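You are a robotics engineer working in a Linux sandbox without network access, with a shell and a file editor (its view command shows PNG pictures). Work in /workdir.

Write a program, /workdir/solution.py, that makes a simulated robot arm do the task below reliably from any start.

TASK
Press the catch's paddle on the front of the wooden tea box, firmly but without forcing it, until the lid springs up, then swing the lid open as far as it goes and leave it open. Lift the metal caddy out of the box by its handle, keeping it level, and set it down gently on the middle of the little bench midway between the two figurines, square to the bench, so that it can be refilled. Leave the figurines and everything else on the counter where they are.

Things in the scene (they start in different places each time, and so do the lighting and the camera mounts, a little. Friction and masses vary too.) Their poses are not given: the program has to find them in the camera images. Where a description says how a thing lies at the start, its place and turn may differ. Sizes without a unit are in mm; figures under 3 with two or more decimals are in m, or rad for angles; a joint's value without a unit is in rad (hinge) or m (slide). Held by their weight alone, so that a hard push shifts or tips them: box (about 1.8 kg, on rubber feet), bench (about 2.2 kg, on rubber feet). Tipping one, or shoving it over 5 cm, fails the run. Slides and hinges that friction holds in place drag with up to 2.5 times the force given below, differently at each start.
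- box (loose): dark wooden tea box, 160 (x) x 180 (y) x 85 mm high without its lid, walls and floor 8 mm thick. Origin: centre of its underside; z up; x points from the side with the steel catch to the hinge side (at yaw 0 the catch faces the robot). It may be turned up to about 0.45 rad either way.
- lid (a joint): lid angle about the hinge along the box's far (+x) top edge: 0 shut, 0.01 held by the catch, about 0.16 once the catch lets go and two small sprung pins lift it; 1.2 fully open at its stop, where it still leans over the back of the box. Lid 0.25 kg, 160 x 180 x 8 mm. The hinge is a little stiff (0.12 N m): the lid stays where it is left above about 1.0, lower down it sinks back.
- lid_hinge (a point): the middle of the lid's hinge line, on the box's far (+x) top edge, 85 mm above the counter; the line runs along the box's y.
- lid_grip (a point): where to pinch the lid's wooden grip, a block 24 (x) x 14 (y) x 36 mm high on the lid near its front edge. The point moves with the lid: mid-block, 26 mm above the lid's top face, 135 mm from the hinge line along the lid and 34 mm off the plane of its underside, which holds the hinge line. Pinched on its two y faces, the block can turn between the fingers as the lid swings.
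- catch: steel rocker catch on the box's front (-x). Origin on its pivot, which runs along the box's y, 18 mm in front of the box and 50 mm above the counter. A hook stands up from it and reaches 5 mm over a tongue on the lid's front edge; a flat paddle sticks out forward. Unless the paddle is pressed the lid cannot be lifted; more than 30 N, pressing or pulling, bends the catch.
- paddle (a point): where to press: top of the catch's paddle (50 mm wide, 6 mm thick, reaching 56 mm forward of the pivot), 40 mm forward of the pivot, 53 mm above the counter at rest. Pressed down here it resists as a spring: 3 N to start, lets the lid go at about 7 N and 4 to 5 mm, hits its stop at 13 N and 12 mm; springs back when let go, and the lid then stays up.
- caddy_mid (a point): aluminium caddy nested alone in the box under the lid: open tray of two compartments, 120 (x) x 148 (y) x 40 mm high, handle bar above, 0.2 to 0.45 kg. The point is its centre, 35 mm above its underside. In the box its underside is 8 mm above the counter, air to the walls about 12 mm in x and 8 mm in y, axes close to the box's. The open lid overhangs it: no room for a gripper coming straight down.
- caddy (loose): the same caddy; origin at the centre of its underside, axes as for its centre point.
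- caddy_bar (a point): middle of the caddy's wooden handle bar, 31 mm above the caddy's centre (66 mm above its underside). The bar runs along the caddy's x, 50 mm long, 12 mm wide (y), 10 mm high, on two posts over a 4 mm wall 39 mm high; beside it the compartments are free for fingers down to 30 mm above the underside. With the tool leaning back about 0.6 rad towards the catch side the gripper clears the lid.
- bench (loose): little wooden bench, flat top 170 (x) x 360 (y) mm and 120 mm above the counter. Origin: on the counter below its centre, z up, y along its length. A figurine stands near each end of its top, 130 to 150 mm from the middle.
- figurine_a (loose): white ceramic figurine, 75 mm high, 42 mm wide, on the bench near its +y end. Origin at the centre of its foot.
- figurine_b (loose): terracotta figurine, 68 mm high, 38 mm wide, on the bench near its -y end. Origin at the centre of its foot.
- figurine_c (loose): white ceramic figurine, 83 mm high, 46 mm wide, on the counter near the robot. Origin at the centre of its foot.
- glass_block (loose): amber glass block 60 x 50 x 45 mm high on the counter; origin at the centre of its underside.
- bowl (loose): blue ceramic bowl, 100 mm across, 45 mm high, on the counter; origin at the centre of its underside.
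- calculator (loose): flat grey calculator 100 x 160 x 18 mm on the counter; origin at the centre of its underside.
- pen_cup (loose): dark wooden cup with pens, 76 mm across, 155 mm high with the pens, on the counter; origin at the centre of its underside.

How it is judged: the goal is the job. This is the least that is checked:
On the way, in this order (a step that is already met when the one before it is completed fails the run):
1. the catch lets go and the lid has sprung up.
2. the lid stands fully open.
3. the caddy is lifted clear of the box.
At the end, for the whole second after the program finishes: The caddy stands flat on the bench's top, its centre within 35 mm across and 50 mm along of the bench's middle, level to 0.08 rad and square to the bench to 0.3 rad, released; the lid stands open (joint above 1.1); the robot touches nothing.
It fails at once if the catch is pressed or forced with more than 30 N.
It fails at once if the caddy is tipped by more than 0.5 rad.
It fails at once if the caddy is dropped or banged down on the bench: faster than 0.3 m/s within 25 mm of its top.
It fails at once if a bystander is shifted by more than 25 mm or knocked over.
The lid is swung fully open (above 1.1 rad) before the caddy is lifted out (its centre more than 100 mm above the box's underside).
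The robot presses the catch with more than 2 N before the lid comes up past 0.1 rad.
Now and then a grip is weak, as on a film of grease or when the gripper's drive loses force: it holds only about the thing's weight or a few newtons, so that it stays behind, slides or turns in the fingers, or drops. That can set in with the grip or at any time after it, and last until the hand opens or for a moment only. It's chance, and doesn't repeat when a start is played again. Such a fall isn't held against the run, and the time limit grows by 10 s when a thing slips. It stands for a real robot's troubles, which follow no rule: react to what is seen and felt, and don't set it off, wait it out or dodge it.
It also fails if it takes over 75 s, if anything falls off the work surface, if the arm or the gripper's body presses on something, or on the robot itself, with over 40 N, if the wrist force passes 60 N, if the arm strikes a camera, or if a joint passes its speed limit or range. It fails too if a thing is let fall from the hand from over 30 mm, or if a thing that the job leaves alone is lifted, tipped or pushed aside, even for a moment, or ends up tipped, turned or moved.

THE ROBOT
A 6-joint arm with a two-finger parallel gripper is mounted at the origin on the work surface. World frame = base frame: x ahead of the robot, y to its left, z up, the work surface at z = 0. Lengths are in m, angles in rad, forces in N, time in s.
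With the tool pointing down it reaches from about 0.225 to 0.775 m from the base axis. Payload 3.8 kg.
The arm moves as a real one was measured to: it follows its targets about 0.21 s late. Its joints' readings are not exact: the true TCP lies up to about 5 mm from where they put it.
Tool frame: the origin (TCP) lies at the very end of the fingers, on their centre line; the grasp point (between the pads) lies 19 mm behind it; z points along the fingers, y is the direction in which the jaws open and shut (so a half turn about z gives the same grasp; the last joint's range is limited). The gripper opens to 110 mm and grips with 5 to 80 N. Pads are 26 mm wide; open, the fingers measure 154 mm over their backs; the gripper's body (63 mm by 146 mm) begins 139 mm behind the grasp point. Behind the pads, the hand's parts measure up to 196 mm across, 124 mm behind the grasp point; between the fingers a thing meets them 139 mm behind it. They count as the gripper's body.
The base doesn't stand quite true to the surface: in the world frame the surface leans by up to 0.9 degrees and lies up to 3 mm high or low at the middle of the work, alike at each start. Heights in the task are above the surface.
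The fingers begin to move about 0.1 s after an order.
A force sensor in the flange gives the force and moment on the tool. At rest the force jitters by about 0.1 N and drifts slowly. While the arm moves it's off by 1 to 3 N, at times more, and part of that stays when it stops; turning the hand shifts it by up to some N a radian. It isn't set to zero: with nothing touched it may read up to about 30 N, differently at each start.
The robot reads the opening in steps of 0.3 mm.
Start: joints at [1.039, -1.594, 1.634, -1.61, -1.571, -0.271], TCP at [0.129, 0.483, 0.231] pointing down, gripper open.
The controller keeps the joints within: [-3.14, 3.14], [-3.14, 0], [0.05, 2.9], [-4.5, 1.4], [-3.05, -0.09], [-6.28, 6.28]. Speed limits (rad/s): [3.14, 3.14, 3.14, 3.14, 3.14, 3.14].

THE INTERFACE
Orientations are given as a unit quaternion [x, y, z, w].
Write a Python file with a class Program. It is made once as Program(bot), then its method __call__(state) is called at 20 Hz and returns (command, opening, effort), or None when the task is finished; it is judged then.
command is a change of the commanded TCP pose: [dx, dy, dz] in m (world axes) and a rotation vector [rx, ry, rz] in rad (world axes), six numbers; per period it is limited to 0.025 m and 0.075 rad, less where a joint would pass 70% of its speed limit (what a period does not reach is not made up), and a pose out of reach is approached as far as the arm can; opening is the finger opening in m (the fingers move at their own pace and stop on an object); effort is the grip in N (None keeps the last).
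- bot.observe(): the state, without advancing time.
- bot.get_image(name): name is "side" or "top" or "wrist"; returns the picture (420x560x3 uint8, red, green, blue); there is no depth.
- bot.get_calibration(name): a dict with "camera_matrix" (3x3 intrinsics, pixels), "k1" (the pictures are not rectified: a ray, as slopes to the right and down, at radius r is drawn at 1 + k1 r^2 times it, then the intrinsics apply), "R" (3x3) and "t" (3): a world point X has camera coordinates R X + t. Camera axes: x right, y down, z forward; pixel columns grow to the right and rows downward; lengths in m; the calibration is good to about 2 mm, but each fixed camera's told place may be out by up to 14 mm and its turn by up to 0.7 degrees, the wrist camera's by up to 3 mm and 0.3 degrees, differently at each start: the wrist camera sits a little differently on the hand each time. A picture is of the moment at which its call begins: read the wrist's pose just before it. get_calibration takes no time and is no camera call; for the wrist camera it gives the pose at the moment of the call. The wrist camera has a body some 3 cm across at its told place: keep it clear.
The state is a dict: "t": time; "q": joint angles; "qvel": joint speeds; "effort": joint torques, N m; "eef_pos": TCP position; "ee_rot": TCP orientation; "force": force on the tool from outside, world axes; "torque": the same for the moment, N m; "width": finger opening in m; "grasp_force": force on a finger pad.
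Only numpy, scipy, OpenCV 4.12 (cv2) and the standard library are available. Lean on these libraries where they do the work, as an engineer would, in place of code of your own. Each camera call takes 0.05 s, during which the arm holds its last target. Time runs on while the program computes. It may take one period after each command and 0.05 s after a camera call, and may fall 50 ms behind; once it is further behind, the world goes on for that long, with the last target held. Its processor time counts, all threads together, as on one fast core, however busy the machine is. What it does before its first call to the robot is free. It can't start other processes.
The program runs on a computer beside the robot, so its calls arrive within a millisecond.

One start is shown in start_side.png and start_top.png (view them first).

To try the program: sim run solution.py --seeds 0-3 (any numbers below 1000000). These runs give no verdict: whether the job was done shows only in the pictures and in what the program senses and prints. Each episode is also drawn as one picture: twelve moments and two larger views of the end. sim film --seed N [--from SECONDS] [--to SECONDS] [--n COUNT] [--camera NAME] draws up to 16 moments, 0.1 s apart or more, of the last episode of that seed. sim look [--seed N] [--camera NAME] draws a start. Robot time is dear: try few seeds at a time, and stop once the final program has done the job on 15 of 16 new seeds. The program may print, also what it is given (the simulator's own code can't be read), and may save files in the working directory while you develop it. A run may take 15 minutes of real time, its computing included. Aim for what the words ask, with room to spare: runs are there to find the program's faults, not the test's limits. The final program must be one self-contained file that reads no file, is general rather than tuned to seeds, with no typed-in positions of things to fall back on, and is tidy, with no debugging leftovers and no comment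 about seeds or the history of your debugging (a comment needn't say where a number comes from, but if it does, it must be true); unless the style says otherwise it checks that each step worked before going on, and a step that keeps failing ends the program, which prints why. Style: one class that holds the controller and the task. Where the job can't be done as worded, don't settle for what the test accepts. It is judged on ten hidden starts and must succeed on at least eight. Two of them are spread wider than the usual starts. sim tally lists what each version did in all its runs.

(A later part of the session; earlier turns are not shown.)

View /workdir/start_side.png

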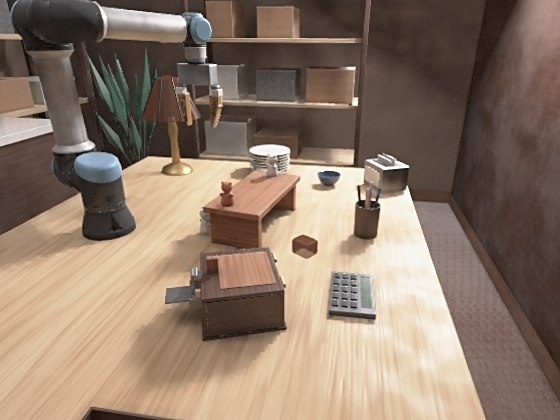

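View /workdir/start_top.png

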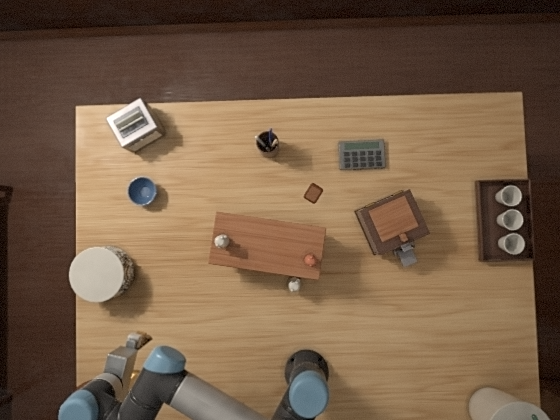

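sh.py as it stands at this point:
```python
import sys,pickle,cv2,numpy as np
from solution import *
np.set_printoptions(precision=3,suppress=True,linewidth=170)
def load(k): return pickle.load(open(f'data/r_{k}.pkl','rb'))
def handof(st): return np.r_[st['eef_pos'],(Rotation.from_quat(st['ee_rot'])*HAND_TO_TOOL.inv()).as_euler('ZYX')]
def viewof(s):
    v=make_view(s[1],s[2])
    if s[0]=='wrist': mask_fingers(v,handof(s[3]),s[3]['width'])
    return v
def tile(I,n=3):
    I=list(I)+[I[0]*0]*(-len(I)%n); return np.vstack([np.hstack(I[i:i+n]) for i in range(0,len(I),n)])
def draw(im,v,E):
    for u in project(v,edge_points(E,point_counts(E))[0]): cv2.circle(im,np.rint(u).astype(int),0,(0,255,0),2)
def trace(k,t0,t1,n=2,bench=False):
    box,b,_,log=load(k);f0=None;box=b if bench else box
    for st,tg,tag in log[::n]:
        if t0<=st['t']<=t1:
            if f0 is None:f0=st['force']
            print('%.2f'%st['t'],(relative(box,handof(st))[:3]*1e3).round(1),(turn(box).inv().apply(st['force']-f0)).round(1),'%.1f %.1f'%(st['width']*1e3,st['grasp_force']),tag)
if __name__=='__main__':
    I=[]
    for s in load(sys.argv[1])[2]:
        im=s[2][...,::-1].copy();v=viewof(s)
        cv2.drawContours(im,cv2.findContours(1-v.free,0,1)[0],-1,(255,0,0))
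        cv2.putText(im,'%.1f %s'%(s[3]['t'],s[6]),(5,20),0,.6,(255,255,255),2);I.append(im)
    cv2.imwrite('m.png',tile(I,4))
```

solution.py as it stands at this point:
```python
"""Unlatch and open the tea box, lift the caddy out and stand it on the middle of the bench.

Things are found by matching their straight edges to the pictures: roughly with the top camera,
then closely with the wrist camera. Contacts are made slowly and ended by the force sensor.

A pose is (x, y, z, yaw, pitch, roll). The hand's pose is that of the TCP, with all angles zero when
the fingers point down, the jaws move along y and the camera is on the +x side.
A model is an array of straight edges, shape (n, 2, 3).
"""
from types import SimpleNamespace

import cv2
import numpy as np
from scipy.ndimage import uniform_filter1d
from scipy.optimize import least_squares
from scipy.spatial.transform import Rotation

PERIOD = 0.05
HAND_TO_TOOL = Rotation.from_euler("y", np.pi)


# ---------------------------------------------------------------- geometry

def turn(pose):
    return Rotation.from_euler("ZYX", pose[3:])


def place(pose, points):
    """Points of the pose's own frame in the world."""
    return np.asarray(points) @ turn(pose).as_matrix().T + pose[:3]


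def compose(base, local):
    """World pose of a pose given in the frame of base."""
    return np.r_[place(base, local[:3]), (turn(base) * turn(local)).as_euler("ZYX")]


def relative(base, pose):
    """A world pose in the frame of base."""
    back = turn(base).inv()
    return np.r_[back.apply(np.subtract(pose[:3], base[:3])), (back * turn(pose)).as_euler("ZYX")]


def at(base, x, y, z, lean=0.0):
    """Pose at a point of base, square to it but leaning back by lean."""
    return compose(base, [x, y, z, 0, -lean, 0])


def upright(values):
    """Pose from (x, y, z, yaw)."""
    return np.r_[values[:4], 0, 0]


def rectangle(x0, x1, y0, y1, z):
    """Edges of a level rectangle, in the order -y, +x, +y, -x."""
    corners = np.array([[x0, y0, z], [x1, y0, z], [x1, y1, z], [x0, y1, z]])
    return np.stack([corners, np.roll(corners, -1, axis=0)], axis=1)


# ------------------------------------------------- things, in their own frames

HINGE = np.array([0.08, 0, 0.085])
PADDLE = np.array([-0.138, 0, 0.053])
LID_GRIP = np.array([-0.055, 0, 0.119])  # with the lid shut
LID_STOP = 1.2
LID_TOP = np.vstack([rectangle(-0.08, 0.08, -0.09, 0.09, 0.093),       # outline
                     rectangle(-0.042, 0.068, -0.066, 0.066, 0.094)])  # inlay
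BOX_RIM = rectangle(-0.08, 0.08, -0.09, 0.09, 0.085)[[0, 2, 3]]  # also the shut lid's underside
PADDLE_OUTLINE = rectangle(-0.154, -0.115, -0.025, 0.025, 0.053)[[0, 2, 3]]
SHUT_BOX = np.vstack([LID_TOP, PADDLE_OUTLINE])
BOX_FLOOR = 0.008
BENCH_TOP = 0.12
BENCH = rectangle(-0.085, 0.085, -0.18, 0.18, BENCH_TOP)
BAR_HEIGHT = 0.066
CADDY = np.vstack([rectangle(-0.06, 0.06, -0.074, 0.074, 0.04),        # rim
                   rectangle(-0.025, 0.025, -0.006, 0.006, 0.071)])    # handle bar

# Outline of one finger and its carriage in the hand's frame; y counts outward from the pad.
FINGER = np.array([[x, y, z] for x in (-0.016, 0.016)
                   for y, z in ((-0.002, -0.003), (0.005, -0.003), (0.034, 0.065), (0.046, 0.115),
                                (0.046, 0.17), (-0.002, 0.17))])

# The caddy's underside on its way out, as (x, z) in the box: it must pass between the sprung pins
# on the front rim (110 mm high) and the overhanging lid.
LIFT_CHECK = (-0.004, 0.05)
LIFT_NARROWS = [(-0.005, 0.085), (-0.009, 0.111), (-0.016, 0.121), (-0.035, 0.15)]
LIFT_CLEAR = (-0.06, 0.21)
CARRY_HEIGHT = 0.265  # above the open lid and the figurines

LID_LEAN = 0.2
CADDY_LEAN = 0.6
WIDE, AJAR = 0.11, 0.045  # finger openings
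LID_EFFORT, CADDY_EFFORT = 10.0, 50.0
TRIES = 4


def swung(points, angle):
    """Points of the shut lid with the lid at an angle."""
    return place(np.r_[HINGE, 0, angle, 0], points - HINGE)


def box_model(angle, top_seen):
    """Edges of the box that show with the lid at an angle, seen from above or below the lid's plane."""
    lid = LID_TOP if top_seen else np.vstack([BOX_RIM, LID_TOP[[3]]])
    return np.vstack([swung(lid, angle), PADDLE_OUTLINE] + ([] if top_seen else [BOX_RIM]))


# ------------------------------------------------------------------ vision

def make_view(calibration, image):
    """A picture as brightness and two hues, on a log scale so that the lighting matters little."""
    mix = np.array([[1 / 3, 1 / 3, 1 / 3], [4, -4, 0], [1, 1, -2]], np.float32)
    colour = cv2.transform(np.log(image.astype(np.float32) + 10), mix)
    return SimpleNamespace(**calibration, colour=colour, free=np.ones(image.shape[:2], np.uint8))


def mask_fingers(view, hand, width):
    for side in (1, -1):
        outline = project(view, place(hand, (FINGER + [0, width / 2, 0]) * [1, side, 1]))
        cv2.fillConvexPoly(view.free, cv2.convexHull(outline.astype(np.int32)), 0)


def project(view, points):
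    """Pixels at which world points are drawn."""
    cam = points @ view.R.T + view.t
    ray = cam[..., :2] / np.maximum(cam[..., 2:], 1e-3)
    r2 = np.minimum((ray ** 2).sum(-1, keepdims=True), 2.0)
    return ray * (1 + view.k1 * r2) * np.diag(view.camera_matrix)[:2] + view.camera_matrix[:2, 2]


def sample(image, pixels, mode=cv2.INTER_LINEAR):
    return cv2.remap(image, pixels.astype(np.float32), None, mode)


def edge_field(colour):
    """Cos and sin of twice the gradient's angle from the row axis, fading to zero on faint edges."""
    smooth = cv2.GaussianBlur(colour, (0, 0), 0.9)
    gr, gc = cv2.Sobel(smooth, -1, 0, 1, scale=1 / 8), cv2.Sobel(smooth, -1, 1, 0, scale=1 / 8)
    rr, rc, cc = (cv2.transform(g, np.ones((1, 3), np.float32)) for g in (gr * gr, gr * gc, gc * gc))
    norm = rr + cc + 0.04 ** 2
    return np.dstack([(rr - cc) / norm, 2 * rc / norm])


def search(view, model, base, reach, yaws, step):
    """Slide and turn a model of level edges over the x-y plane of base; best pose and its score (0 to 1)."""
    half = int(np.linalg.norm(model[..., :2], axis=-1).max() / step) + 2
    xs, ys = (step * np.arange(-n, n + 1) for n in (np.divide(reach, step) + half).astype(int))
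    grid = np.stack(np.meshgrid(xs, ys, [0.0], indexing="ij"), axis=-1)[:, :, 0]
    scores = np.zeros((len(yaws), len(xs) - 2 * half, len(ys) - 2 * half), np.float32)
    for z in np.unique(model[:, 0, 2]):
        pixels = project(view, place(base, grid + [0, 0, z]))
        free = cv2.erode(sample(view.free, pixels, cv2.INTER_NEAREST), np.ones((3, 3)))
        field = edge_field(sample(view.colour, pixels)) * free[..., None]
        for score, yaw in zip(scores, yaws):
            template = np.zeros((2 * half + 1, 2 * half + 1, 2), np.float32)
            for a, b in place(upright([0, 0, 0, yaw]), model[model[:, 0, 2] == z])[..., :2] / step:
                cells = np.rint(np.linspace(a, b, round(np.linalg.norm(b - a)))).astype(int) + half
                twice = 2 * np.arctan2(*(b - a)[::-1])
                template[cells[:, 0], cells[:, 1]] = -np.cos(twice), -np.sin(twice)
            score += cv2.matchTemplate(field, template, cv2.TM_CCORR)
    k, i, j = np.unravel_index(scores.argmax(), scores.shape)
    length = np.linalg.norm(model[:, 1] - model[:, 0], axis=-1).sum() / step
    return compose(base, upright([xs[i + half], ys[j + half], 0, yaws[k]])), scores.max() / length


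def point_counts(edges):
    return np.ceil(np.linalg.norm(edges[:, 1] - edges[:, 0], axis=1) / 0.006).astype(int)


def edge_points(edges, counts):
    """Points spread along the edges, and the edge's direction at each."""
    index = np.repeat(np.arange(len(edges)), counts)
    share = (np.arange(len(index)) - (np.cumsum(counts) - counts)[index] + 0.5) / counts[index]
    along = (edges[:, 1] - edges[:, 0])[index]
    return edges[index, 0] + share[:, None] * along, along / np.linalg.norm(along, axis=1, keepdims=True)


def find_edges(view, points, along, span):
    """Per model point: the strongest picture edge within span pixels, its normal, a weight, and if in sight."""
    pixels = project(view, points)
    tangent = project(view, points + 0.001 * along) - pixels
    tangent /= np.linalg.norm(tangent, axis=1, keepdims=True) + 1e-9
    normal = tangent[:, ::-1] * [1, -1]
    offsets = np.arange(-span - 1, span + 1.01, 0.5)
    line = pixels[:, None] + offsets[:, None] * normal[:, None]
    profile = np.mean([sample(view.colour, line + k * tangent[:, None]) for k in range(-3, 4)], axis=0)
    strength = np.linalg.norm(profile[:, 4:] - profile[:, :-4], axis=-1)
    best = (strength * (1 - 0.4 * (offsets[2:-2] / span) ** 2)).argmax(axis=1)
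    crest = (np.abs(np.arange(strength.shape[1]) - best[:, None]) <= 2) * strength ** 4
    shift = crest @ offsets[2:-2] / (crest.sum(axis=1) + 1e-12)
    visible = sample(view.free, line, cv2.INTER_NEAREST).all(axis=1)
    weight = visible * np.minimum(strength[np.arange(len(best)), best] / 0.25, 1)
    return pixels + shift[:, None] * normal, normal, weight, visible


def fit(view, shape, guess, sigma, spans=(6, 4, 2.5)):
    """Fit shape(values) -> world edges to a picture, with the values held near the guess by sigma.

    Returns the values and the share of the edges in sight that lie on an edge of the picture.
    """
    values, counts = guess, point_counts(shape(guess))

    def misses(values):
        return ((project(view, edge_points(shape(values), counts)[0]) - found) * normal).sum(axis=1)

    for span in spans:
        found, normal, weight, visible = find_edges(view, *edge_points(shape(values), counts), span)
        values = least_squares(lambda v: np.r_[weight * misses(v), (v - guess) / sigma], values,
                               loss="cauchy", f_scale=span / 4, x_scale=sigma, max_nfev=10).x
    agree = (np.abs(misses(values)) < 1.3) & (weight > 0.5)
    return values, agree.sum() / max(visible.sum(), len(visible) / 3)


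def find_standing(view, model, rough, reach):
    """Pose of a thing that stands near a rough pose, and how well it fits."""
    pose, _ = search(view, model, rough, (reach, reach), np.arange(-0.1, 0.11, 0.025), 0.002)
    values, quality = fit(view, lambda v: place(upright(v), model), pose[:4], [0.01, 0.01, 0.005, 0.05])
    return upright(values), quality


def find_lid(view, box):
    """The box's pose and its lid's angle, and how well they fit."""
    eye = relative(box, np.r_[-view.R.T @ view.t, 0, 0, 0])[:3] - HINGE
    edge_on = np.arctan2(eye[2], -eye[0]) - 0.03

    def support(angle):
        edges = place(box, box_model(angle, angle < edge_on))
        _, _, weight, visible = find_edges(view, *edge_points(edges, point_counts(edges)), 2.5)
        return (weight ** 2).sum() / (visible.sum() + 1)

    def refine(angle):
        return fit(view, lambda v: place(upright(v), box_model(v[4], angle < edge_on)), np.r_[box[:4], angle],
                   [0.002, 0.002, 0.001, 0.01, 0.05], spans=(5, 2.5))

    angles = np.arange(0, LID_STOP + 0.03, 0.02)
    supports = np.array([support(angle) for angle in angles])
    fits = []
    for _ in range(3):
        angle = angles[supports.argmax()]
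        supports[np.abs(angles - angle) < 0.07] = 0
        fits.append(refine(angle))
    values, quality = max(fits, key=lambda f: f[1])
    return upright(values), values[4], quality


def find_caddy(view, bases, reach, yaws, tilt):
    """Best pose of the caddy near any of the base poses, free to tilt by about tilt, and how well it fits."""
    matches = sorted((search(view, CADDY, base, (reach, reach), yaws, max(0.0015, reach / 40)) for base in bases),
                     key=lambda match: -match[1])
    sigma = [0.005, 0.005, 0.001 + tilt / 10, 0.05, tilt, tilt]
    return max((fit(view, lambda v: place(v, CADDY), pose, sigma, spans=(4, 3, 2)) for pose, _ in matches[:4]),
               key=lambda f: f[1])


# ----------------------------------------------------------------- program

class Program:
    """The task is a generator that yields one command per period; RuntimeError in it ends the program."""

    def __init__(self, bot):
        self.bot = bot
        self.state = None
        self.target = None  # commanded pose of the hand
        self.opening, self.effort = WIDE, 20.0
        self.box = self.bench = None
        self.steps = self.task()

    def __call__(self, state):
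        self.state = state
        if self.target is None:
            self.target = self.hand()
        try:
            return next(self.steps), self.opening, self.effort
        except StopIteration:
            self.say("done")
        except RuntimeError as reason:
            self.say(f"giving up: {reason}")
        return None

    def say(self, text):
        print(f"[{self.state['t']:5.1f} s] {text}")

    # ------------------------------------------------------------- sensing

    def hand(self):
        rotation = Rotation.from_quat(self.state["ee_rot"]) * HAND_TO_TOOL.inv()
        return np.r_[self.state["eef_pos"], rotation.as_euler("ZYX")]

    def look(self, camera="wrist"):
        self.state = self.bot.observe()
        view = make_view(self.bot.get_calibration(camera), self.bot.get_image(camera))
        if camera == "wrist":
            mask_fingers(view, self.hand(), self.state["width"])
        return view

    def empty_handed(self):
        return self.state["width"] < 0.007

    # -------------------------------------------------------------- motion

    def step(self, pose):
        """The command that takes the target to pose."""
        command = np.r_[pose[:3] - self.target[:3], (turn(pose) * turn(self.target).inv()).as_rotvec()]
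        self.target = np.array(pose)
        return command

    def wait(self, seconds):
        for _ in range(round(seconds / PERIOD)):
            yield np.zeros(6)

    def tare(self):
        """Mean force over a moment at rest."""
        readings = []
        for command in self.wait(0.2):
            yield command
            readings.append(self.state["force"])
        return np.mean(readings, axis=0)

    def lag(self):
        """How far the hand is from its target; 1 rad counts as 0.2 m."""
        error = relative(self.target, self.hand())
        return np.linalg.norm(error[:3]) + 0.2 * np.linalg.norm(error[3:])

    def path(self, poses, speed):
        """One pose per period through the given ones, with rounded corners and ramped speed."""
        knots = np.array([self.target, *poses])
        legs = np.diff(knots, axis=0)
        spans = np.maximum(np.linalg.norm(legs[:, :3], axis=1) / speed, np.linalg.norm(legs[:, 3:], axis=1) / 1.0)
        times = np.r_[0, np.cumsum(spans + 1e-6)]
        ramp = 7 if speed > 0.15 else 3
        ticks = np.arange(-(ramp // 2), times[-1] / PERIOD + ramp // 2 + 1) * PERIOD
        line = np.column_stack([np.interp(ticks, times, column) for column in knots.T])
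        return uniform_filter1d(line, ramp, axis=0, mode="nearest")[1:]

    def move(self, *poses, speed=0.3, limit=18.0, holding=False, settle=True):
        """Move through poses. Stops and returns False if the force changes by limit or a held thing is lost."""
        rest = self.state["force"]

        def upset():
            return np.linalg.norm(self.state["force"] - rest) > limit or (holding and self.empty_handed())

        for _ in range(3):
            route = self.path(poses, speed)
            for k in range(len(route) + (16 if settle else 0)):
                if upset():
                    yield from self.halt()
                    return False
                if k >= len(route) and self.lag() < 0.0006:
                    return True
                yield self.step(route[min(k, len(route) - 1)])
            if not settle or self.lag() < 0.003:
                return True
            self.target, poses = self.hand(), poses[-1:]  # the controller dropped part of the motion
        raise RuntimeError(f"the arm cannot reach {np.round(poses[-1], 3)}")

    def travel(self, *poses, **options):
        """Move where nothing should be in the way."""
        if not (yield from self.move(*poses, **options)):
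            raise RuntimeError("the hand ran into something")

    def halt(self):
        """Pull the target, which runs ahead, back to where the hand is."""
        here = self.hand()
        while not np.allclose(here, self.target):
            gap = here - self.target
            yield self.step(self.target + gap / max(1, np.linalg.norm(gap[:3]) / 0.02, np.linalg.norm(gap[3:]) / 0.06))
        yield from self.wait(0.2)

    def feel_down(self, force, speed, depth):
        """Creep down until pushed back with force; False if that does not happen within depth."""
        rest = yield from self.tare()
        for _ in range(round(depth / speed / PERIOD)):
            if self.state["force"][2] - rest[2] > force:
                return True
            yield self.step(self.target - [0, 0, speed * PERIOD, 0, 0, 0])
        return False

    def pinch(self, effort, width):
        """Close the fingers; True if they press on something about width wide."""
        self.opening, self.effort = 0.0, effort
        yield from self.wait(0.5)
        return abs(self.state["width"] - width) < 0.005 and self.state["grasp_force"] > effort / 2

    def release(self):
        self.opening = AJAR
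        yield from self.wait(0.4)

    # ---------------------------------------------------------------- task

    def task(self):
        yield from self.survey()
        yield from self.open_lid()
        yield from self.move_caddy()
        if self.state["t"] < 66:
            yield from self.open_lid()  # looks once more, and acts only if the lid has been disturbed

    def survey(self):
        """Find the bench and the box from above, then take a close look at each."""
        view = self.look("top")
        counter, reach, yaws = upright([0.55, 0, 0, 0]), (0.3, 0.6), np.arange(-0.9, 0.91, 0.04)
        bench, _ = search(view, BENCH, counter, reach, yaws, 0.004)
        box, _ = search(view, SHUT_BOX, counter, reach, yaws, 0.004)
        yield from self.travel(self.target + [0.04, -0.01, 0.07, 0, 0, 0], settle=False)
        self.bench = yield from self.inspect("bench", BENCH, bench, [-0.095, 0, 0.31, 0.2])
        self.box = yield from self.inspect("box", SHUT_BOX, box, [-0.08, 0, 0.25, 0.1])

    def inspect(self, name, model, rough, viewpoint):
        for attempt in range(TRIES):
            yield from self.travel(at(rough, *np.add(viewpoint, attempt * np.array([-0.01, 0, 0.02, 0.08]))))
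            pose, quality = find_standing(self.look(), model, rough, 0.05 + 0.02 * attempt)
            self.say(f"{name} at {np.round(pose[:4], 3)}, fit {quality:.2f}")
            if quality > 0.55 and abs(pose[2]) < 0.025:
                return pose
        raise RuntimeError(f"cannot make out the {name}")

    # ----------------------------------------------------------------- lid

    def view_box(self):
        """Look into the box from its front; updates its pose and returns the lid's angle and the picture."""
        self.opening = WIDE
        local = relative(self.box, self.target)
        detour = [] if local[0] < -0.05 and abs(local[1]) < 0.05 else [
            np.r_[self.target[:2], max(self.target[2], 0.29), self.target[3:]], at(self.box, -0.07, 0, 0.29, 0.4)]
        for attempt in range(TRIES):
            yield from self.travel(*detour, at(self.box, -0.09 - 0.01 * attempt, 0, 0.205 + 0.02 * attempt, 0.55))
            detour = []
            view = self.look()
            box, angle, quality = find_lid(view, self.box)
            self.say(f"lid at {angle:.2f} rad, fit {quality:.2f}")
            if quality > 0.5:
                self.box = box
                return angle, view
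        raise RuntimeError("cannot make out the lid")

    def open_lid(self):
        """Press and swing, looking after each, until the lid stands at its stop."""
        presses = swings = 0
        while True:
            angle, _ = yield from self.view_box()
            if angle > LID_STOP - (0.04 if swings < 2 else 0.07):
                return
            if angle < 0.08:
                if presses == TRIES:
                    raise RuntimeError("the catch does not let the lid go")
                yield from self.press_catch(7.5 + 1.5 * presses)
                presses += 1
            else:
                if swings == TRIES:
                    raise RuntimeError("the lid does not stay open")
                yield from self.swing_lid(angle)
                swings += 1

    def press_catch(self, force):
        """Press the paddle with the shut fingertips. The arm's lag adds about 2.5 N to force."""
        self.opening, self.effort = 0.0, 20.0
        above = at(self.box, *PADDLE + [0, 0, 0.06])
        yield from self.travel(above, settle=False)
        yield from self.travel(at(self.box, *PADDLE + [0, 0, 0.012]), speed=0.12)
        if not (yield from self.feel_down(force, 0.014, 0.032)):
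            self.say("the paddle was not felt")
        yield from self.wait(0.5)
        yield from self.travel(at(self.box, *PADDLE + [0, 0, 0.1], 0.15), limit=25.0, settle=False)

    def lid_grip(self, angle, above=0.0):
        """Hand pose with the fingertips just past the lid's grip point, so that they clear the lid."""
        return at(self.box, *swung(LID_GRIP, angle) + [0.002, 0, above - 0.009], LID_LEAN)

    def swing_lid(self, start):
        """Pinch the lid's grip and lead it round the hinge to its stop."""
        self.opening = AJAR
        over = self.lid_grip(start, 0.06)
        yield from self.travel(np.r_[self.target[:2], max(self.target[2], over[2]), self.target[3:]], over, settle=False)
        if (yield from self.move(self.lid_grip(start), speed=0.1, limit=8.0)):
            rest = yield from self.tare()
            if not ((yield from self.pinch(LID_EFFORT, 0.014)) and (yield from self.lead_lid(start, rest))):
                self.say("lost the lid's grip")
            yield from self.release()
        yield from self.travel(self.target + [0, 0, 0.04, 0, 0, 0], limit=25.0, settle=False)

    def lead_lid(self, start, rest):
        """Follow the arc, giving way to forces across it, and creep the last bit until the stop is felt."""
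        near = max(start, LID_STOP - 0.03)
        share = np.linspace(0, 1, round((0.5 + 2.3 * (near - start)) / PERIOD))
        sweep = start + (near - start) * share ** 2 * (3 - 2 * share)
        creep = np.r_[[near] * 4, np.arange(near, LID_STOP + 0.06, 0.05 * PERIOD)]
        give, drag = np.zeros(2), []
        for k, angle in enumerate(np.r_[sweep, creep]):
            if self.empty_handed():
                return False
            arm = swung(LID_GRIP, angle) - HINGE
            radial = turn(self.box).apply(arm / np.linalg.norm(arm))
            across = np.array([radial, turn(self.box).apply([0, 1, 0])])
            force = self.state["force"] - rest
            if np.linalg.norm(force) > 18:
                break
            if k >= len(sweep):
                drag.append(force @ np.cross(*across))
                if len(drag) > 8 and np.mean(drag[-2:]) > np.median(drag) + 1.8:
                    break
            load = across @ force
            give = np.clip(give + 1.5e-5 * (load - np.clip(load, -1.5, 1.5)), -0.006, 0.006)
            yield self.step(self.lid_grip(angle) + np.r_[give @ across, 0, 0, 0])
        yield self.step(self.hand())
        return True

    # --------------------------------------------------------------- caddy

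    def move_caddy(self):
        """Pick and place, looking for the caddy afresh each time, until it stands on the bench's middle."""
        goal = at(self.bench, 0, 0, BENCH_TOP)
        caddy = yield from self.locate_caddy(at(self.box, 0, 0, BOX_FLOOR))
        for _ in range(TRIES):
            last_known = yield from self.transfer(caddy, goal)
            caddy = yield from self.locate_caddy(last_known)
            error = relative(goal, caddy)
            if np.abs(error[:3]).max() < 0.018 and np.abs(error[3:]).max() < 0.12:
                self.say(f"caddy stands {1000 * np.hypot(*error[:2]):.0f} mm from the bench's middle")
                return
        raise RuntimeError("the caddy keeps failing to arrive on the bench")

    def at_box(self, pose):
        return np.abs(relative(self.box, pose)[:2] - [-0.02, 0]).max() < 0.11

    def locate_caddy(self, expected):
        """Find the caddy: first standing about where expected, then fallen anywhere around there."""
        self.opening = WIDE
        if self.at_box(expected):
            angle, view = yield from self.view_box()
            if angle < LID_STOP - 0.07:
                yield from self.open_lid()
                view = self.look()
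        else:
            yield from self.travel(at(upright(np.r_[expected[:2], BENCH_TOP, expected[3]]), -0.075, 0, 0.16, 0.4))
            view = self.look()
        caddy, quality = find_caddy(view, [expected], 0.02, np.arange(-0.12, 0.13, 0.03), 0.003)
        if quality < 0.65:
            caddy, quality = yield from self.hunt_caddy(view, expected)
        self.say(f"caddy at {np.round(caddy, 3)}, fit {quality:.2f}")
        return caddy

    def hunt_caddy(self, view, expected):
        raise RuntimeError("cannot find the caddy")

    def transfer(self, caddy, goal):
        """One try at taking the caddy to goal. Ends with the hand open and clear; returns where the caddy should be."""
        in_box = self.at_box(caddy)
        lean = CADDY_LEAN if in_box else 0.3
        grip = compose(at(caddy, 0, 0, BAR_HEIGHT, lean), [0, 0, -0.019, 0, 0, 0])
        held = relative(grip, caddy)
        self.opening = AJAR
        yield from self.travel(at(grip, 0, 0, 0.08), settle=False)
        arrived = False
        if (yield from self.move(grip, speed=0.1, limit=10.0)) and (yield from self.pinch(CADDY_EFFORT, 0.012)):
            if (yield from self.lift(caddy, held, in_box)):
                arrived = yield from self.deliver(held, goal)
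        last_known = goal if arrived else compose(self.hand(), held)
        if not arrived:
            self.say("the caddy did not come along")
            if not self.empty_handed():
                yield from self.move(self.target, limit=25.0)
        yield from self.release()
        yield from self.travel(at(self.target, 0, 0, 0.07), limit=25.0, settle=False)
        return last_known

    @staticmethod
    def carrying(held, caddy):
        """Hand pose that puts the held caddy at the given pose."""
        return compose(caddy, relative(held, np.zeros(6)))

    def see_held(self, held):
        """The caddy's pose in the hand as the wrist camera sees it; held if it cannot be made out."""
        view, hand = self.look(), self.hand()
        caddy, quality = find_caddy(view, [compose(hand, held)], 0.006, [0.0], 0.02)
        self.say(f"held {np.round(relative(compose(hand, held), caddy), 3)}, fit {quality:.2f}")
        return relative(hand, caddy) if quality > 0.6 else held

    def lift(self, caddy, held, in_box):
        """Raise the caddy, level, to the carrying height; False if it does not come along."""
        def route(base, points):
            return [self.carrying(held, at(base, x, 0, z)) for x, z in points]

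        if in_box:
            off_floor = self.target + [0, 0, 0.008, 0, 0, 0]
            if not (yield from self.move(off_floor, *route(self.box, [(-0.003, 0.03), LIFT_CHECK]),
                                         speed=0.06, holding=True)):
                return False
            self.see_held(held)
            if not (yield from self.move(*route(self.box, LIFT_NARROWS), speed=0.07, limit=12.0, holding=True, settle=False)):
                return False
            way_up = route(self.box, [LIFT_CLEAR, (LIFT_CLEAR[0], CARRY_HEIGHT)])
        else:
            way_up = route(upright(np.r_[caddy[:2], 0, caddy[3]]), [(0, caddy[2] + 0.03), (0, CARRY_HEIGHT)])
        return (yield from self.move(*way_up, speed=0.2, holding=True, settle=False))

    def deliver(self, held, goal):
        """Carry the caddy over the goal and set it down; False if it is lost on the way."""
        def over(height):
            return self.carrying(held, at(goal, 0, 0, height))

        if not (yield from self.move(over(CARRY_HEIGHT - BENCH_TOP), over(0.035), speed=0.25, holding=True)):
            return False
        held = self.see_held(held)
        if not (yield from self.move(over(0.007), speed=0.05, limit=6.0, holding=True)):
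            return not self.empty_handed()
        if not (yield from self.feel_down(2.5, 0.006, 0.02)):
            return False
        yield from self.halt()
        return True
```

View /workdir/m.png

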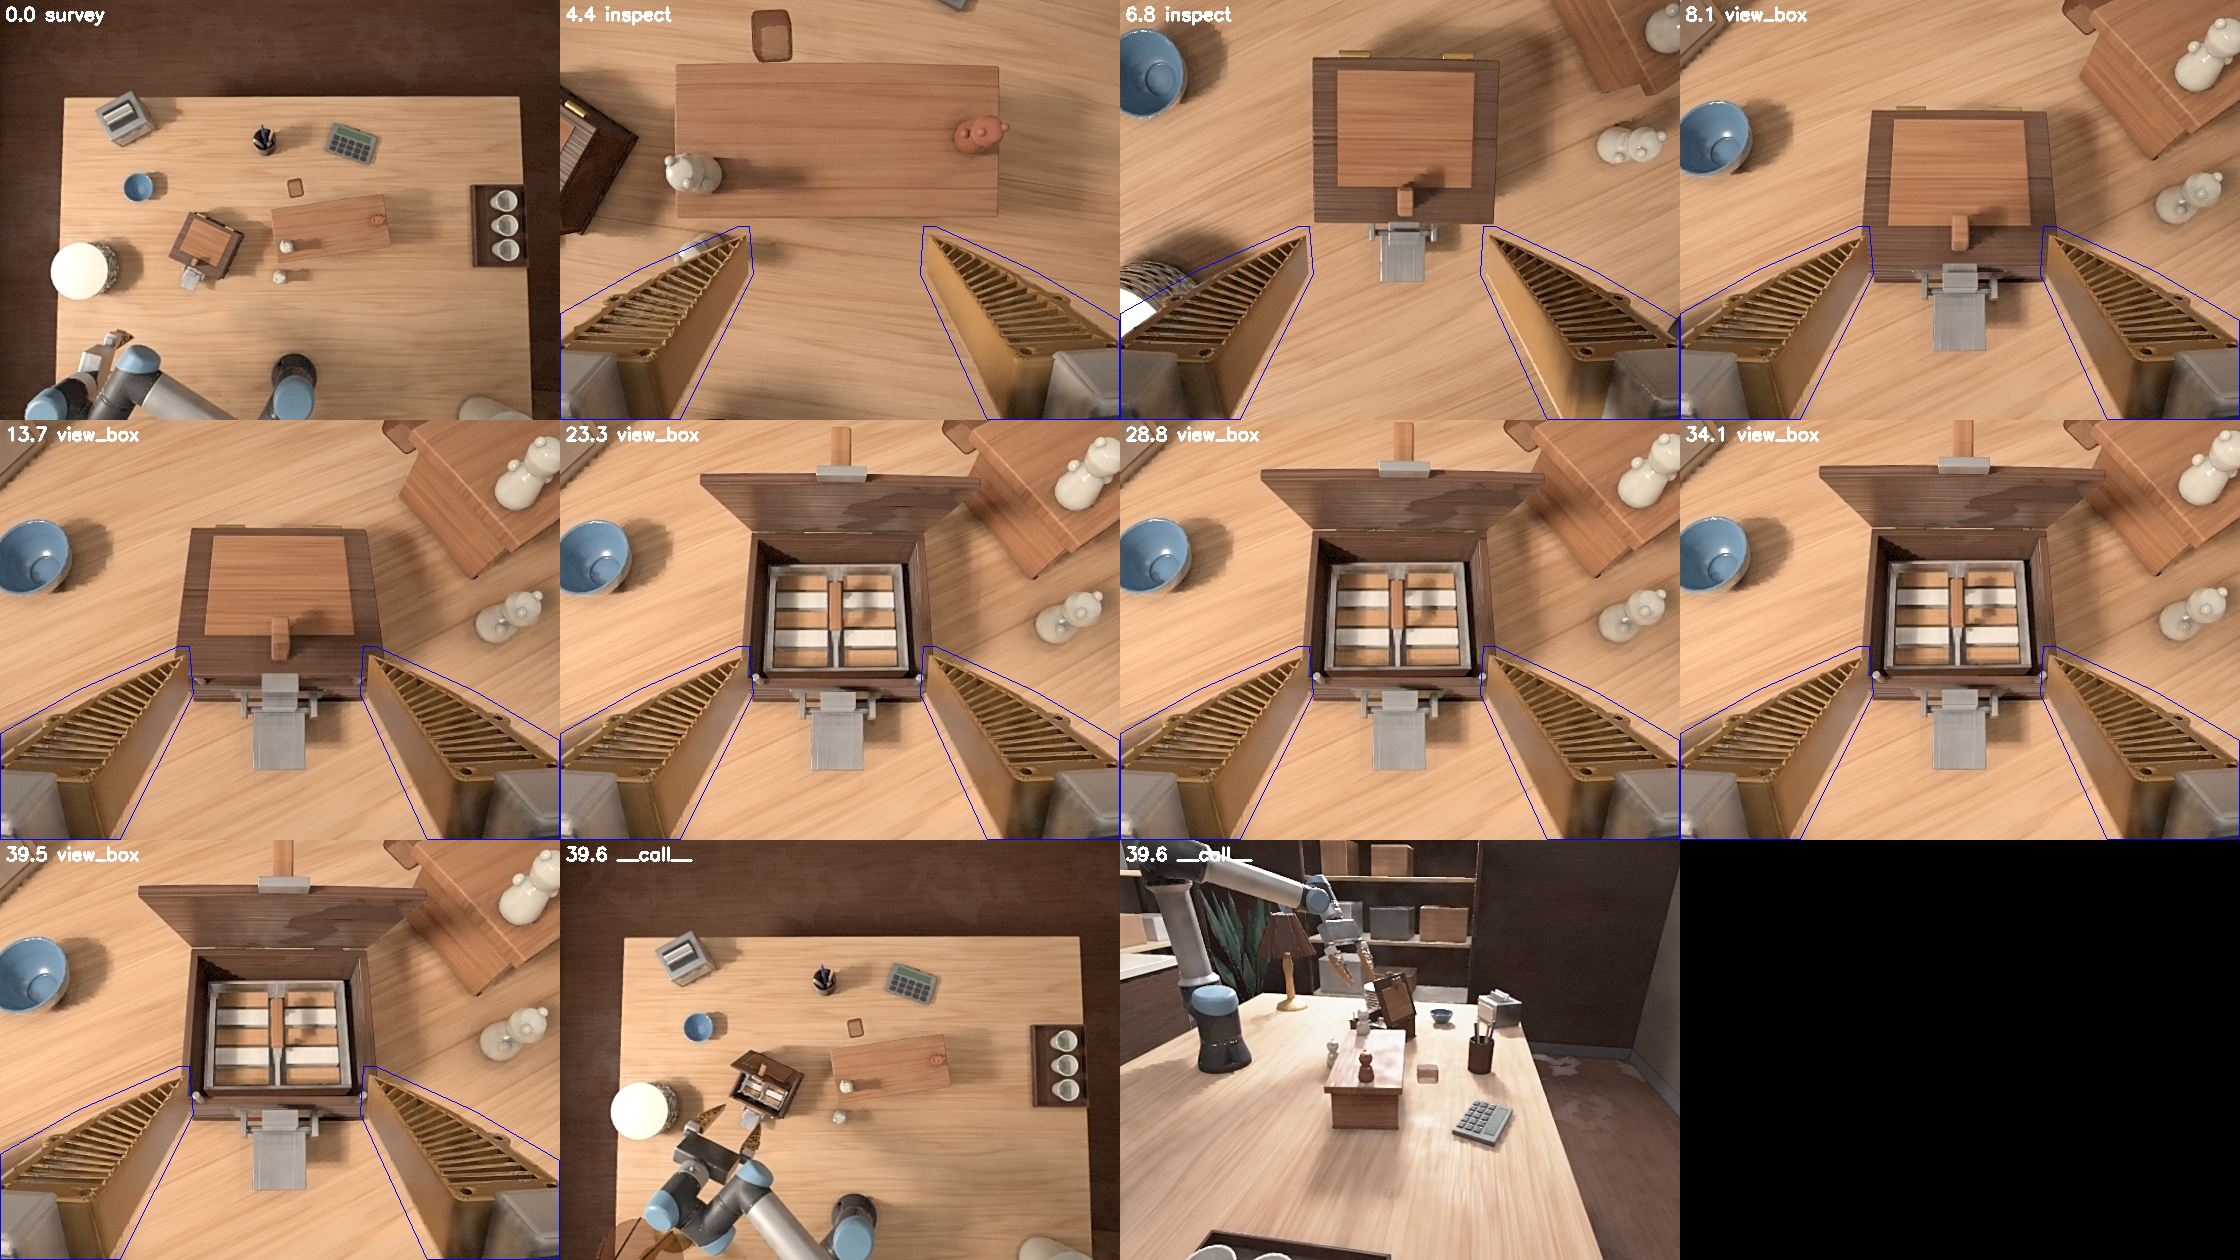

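```bash
cd /workdir; python3 - <<'E'
s=open('solution.py').read()
a=s.index("    def misses(values):");b=s.index("    agree =")
s=s[:a]+'''    def misses(values):
        return ((project(view, edge_points(shape(values), counts)[0]) - found) * normal).sum(axis=1)

    def residuals(values):
        """Cauchy loss on the picture's edges only; neighbouring points err alike, hence the 0.5."""
        miss = misses(values) / scale
        return np.r_[0.5 * weight * scale * np.sign(miss) * np.sqrt(np.log1p(miss ** 2)), (values - guess) / sigma]

    for span in spans:
        found, normal, weight, visible = find_edges(view, *edge_points(shape(values), counts), span)
        scale = span / 3
        values = least_squares(residuals, values, x_scale=sigma, max_nfev=8).x
'''+s[b:]
open('solution.py','w').write(s)
E
cat > t4.py <<'E'
from sh import *
import glob
def stripes(a,b,z,y0=.01,y1=.066): return np.array([[[x,s*y0,z],[x,s*y1,z]] for x in(-b,-a,a,b) for s in(1,-1)])
I=[]
for f in sorted(glob.glob('data/r_*')):
    box,bench,S,log=pickle.load(open(f,'rb'));print(f)
    ref=None
    for s in S:
        v=viewof(s)
        if s[6]=='view_box':
            if ref is None:
                r,q=fit(v,lambda p:place(upright(p),box_model(.01,True)),s[4][:4],[.003,.003,.003,.01]);ref=upright(r);print(' ref',1e3*relative(s[4],ref),q)
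            for ang,top in((0,True),(.16,True),(1.2,False)):
                r,q=fit(v,lambda p:place(upright(p),box_model(p[4],top)),np.r_[ref[:4],ang],[.002,.002,.0003,.01,.05],(5,2.5))
                g=np.stack(np.meshgrid(np.linspace(-.035,.06,15),np.linspace(-.058,.058,15),[.094]),-1)[:,:,0]
                h=sample(v.colour,project(v,place(upright(r),swung(g,r[4]))))[...,2]
                print('  %.1f'%s[3]['t'],ang,(1e3*relative(ref,upright(r))[:4]).round(1),'%.3f q %.2f'%(r[4],q),np.percentile(h,[10,25,50,75,90]))
        if s[6] in('see_held','locate_caddy'):
            I.append(s[2][...,::-1])
        if s[6]=='locate_caddy' or (s[6]=='view_box' and 20<s[3]['t']<24):
            c,q=find_caddy(v,[at(box,0,0,.008) if s[6]=='view_box' else at(bench,0,0,.12)],.02,np.arange(-.12,.13,.03),1e-4)
            print('caddy',c,q,fit(v,lambda p:place(c,stripes(*p)+[p[2]*0,0,0]),np.array([.0105,.0315,.026]),[.003,.003,.01]))
            im=s[2][...,::-1].copy();draw(im,v,place(c,np.vstack([CADDY,stripes(.0105,.0315,.026)])));I.append(im)
cv2.imwrite('m.png',tile(I,3))
E
python3 t4.py
```

View /workdir/m.png

```text
data/r_24_154.pkl
 ref [ 0.061 -0.348  0.021 -0.231  0.     0.   ] 0.8774509803921569
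  8.0 0 [-0.9  0.  -0.1 -0.3] 0.034 q 0.87 [0.624 0.693 0.772 0.835 0.868]
  8.0 0.16 [-1.2 -0.2 -0.2 -1.7] 0.140 q 0.65 [0.564 0.66  0.769 0.835 0.864]
  8.0 1.2 [-1.2 -0.5  0.1 -3. ] 1.212 q 0.32 [0.266 0.648 0.686 0.72  0.745]
  13.7 0 [-1.   0.1  0.1  2.3] 0.039 q 0.59 [0.485 0.542 0.61  0.685 0.717]
  13.7 0.16 [-0.8  0.  -0.   0.6] 0.171 q 0.94 [0.494 0.556 0.627 0.689 0.731]
  13.7 1.2 [-1.1  0.5  0.   3. ] 1.206 q 0.30 [0.298 0.648 0.689 0.717 0.741]
  23.5 0 [-1.4  1.9 -0.1 -3.8] -0.073 q 0.67 [0.267 0.401 0.556 0.805 0.884]
  23.5 0.16 [ -1.7  -0.1  -0.1 -14.3] 0.180 q 0.42 [0.267 0.435 0.553 0.821 0.894]
  23.5 1.2 [ -1.5   1.5   0.  -10.9] 1.210 q 0.79 [0.521 0.568 0.64  0.715 0.77 ]
caddy [ 0.574 -0.316  0.005  0.387 -0.     0.   ] 0.7807017543859649 (array([0.013, 0.031, 0.031]), np.float64(1.0))
  24.1 0 [-1.4  2.  -0.1 -3.5] -0.077 q 0.70 [0.265 0.4   0.583 0.792 0.869]
  24.1 0.16 [ -1.4   0.1  -0.1 -14.6] 0.174 q 0.43 [0.266 0.422 0.556 0.808 0.888]
  24.1 1.2 [ -1.3   1.5   0.  -11.6] 1.209 q 0.76 [0.523 0.569 0.627 0.681 0.742]
caddy [ 0.576  0.325  0.124 -0.059 -0.     0.   ] 0.6607142857142857 (array([0.013, 0.032, 0.026]), np.float64(1.0))
  43.3 0 [-1.4  1.9 -0.1 -4.3] -0.065 q 0.56 [0.516 0.545 0.595 0.778 0.908]
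  43.3 0.16 [ -1.7   0.1  -0.1 -13.6] 0.133 q 0.35 [0.53  0.575 0.636 0.845 0.912]
  43.3 1.2 [ -0.9   1.5   0.  -11.8] 1.204 q 0.76 [0.775 0.816 0.872 0.913 0.952]
data/r_6_59.pkl
 ref [ 0.263  0.444 -0.431 -0.424  0.     0.   ] 0.8975609756097561
  7.7 0 [ 0.3  0.1  0.1 -0.4] -0.013 q 0.94 [0.946 0.962 0.976 0.999 1.024]
  7.7 0.16 [ 0.4 -0.  -0.1 -0.7] 0.016 q 0.94 [0.946 0.959 0.975 0.995 1.014]
  7.7 1.2 [-0.7 -0.3  0.  -2.3] 1.202 q 0.29 [0.79  0.813 0.845 1.015 1.146]
  13.2 0 [ 0.3  0.1  0.2 -0.3] 0.119 q 0.86 [0.941 0.956 0.982 1.012 1.037]
  13.2 0.16 [ 0.3 -0.1  0.1  0.4] 0.147 q 0.88 [0.951 0.966 0.982 1.01  1.045]
  13.2 1.2 [-0.1  1.   0.   5.1] 1.201 q 0.27 [0.787 0.81  0.843 0.996 1.148]
  22.2 0 [-0.8  0.5 -0.1 -7.6] -0.056 q 0.70 [0.223 0.262 0.626 0.797 0.94 ]
  22.2 0.16 [ -0.1  -0.6  -0.1 -11.1] 0.216 q 0.51 [0.216 0.412 0.653 0.827 0.942]
  22.2 1.2 [ 0.   0.9  0.  -8.8] 1.210 q 0.73 [0.555 0.616 0.682 0.775 0.858]
caddy [ 0.526  0.143  0.005 -0.385 -0.    -0.   ] 0.672566371681416 (array([0.013, 0.032, 0.026]), np.float64(1.0))
  27.5 0 [-0.2  0.7 -0.1 -6.2] -0.067 q 0.75 [0.228 0.274 0.632 0.82  0.952]
  27.5 0.16 [ -0.1  -0.5  -0.1 -11.4] 0.211 q 0.49 [0.21  0.379 0.647 0.84  0.937]
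  27.5 1.2 [-0.1  1.   0.  -6.3] 1.208 q 0.75 [0.548 0.61  0.682 0.766 0.88 ]
  28.1 0 [-0.3  0.5 -0.1 -7.4] -0.067 q 0.67 [0.223 0.266 0.593 0.823 0.952]
  28.1 0.16 [ -0.4  -0.6  -0.1 -11.9] 0.218 q 0.51 [0.214 0.437 0.649 0.839 0.943]
  28.1 1.2 [-0.2  0.9  0.  -7.2] 1.211 q 0.71 [0.519 0.603 0.667 0.742 0.833]
  28.7 0 [-0.3  0.7 -0.1 -5.1] -0.069 q 0.65 [0.224 0.268 0.592 0.805 0.954]
  28.7 0.16 [ -3.   -0.4  -0.2 -10.7] 0.251 q 0.65 [0.196 0.424 0.618 0.828 0.919]
  28.7 1.2 [-0.   0.9  0.  -9.3] 1.210 q 0.75 [0.543 0.598 0.644 0.737 0.864]
  33.8 0 [-0.3  0.7 -0.1 -6.3] -0.066 q 0.72 [0.225 0.268 0.619 0.815 0.955]
  33.8 0.16 [  0.1  -0.6  -0.  -11.8] 0.209 q 0.50 [0.207 0.397 0.654 0.838 0.935]
  33.8 1.2 [-0.2  1.   0.  -6.7] 1.209 q 0.74 [0.543 0.605 0.685 0.778 0.895]
  39.0 0 [-0.5  0.8 -0.1 -5.5] -0.060 q 0.73 [0.226 0.268 0.609 0.826 0.966]
  39.0 0.16 [  0.2  -0.3  -0.  -11.2] 0.208 q 0.52 [0.208 0.405 0.637 0.833 0.944]
  39.0 1.2 [-0.1  0.9  0.  -8.1] 1.210 q 0.74 [0.551 0.617 0.668 0.753 0.877]
  44.2 0 [-0.5  0.8 -0.1 -4.9] -0.061 q 0.73 [0.226 0.268 0.617 0.822 0.954]
  44.2 0.16 [ -0.1  -0.5  -0.  -10.5] 0.213 q 0.49 [0.2   0.401 0.638 0.832 0.944]
  44.2 1.2 [-0.1  1.   0.  -7.3] 1.210 q 0.74 [0.551 0.609 0.657 0.753 0.875]
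  49.6 0 [-0.5  0.7 -0.1 -5.7] -0.060 q 0.72 [0.226 0.268 0.607 0.816 0.946]
  49.6 0.16 [ -0.2  -0.5  -0.  -10.7] 0.213 q 0.50 [0.202 0.389 0.646 0.843 0.942]
  49.6 1.2 [-0.2  1.   0.  -7.4] 1.210 q 0.74 [0.538 0.603 0.676 0.765 0.886]
data/r_84_162.pkl
 ref [-1.148 -0.338 -0.986  0.104  0.     0.   ] 0.9563106796116505
  8.1 0 [0.2 0.  0.  0.1] -0.001 q 0.95 [0.962 0.984 1.008 1.042 1.066]
  8.1 0.16 [ 0.1  0.  -0.1 -0.8] 0.013 q 0.90 [0.958 0.982 1.012 1.047 1.071]
  8.1 1.2 [0.8 0.  0.1 0.5] 1.197 q 0.32 [0.719 0.733 0.755 0.793 0.82 ]
  13.7 0 [ 0.4  0.2  0.1 -0.8] 0.117 q 0.87 [0.955 0.981 1.01  1.057 1.112]
  13.7 0.16 [ 0.4 -0.2 -0.  -0.1] 0.160 q 0.92 [0.954 0.981 1.014 1.05  1.077]
  13.7 1.2 [ 0.5  0.2  0.  -0.1] 1.197 q 0.27 [0.716 0.727 0.754 0.791 0.818]
  23.3 0 [-0.1  1.6 -0.2 -0.2] -0.054 q 0.73 [0.226 0.262 0.719 0.843 0.979]
  23.3 0.16 [ -0.6  -0.4  -0.1 -10.9] 0.154 q 0.55 [0.232 0.377 0.784 0.864 0.958]
  23.3 1.2 [ 0.5  0.8  0.  -9.1] 1.212 q 0.74 [0.545 0.57  0.635 0.68  0.705]
caddy [ 0.442  0.292  0.005 -0.426 -0.    -0.   ] 0.5625 (array([0.013, 0.032, 0.033]), np.float64(0.9))
  28.8 0 [-0.1  1.6 -0.1  0.8] -0.060 q 0.66 [0.227 0.263 0.711 0.846 0.963]
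  28.8 0.16 [-0.5 -0.2 -0.1 -9.8] 0.152 q 0.51 [0.234 0.378 0.798 0.865 0.948]
  28.8 1.2 [  0.1   0.8   0.  -10.8] 1.213 q 0.67 [0.556 0.585 0.637 0.685 0.714]
  34.1 0 [-0.   1.6 -0.1  0.9] -0.061 q 0.68 [0.226 0.259 0.751 0.861 0.974]
  34.1 0.16 [-0.5  0.1 -0.1 -8.5] 0.151 q 0.47 [0.234 0.401 0.797 0.87  0.983]
  34.1 1.2 [  0.8   0.8   0.1 -10.4] 1.209 q 0.79 [0.546 0.579 0.649 0.704 0.748]
  39.5 0 [ 0.   1.6 -0.1 -1.6] -0.058 q 0.67 [0.226 0.264 0.776 0.865 0.968]
  39.5 0.16 [ -0.7  -0.   -0.2 -10.4] 0.156 q 0.48 [0.231 0.376 0.791 0.868 0.971]
  39.5 1.2 [ 0.5  0.9  0.1 -9.3] 1.211 q 0.78 [0.552 0.595 0.659 0.707 0.751]
```

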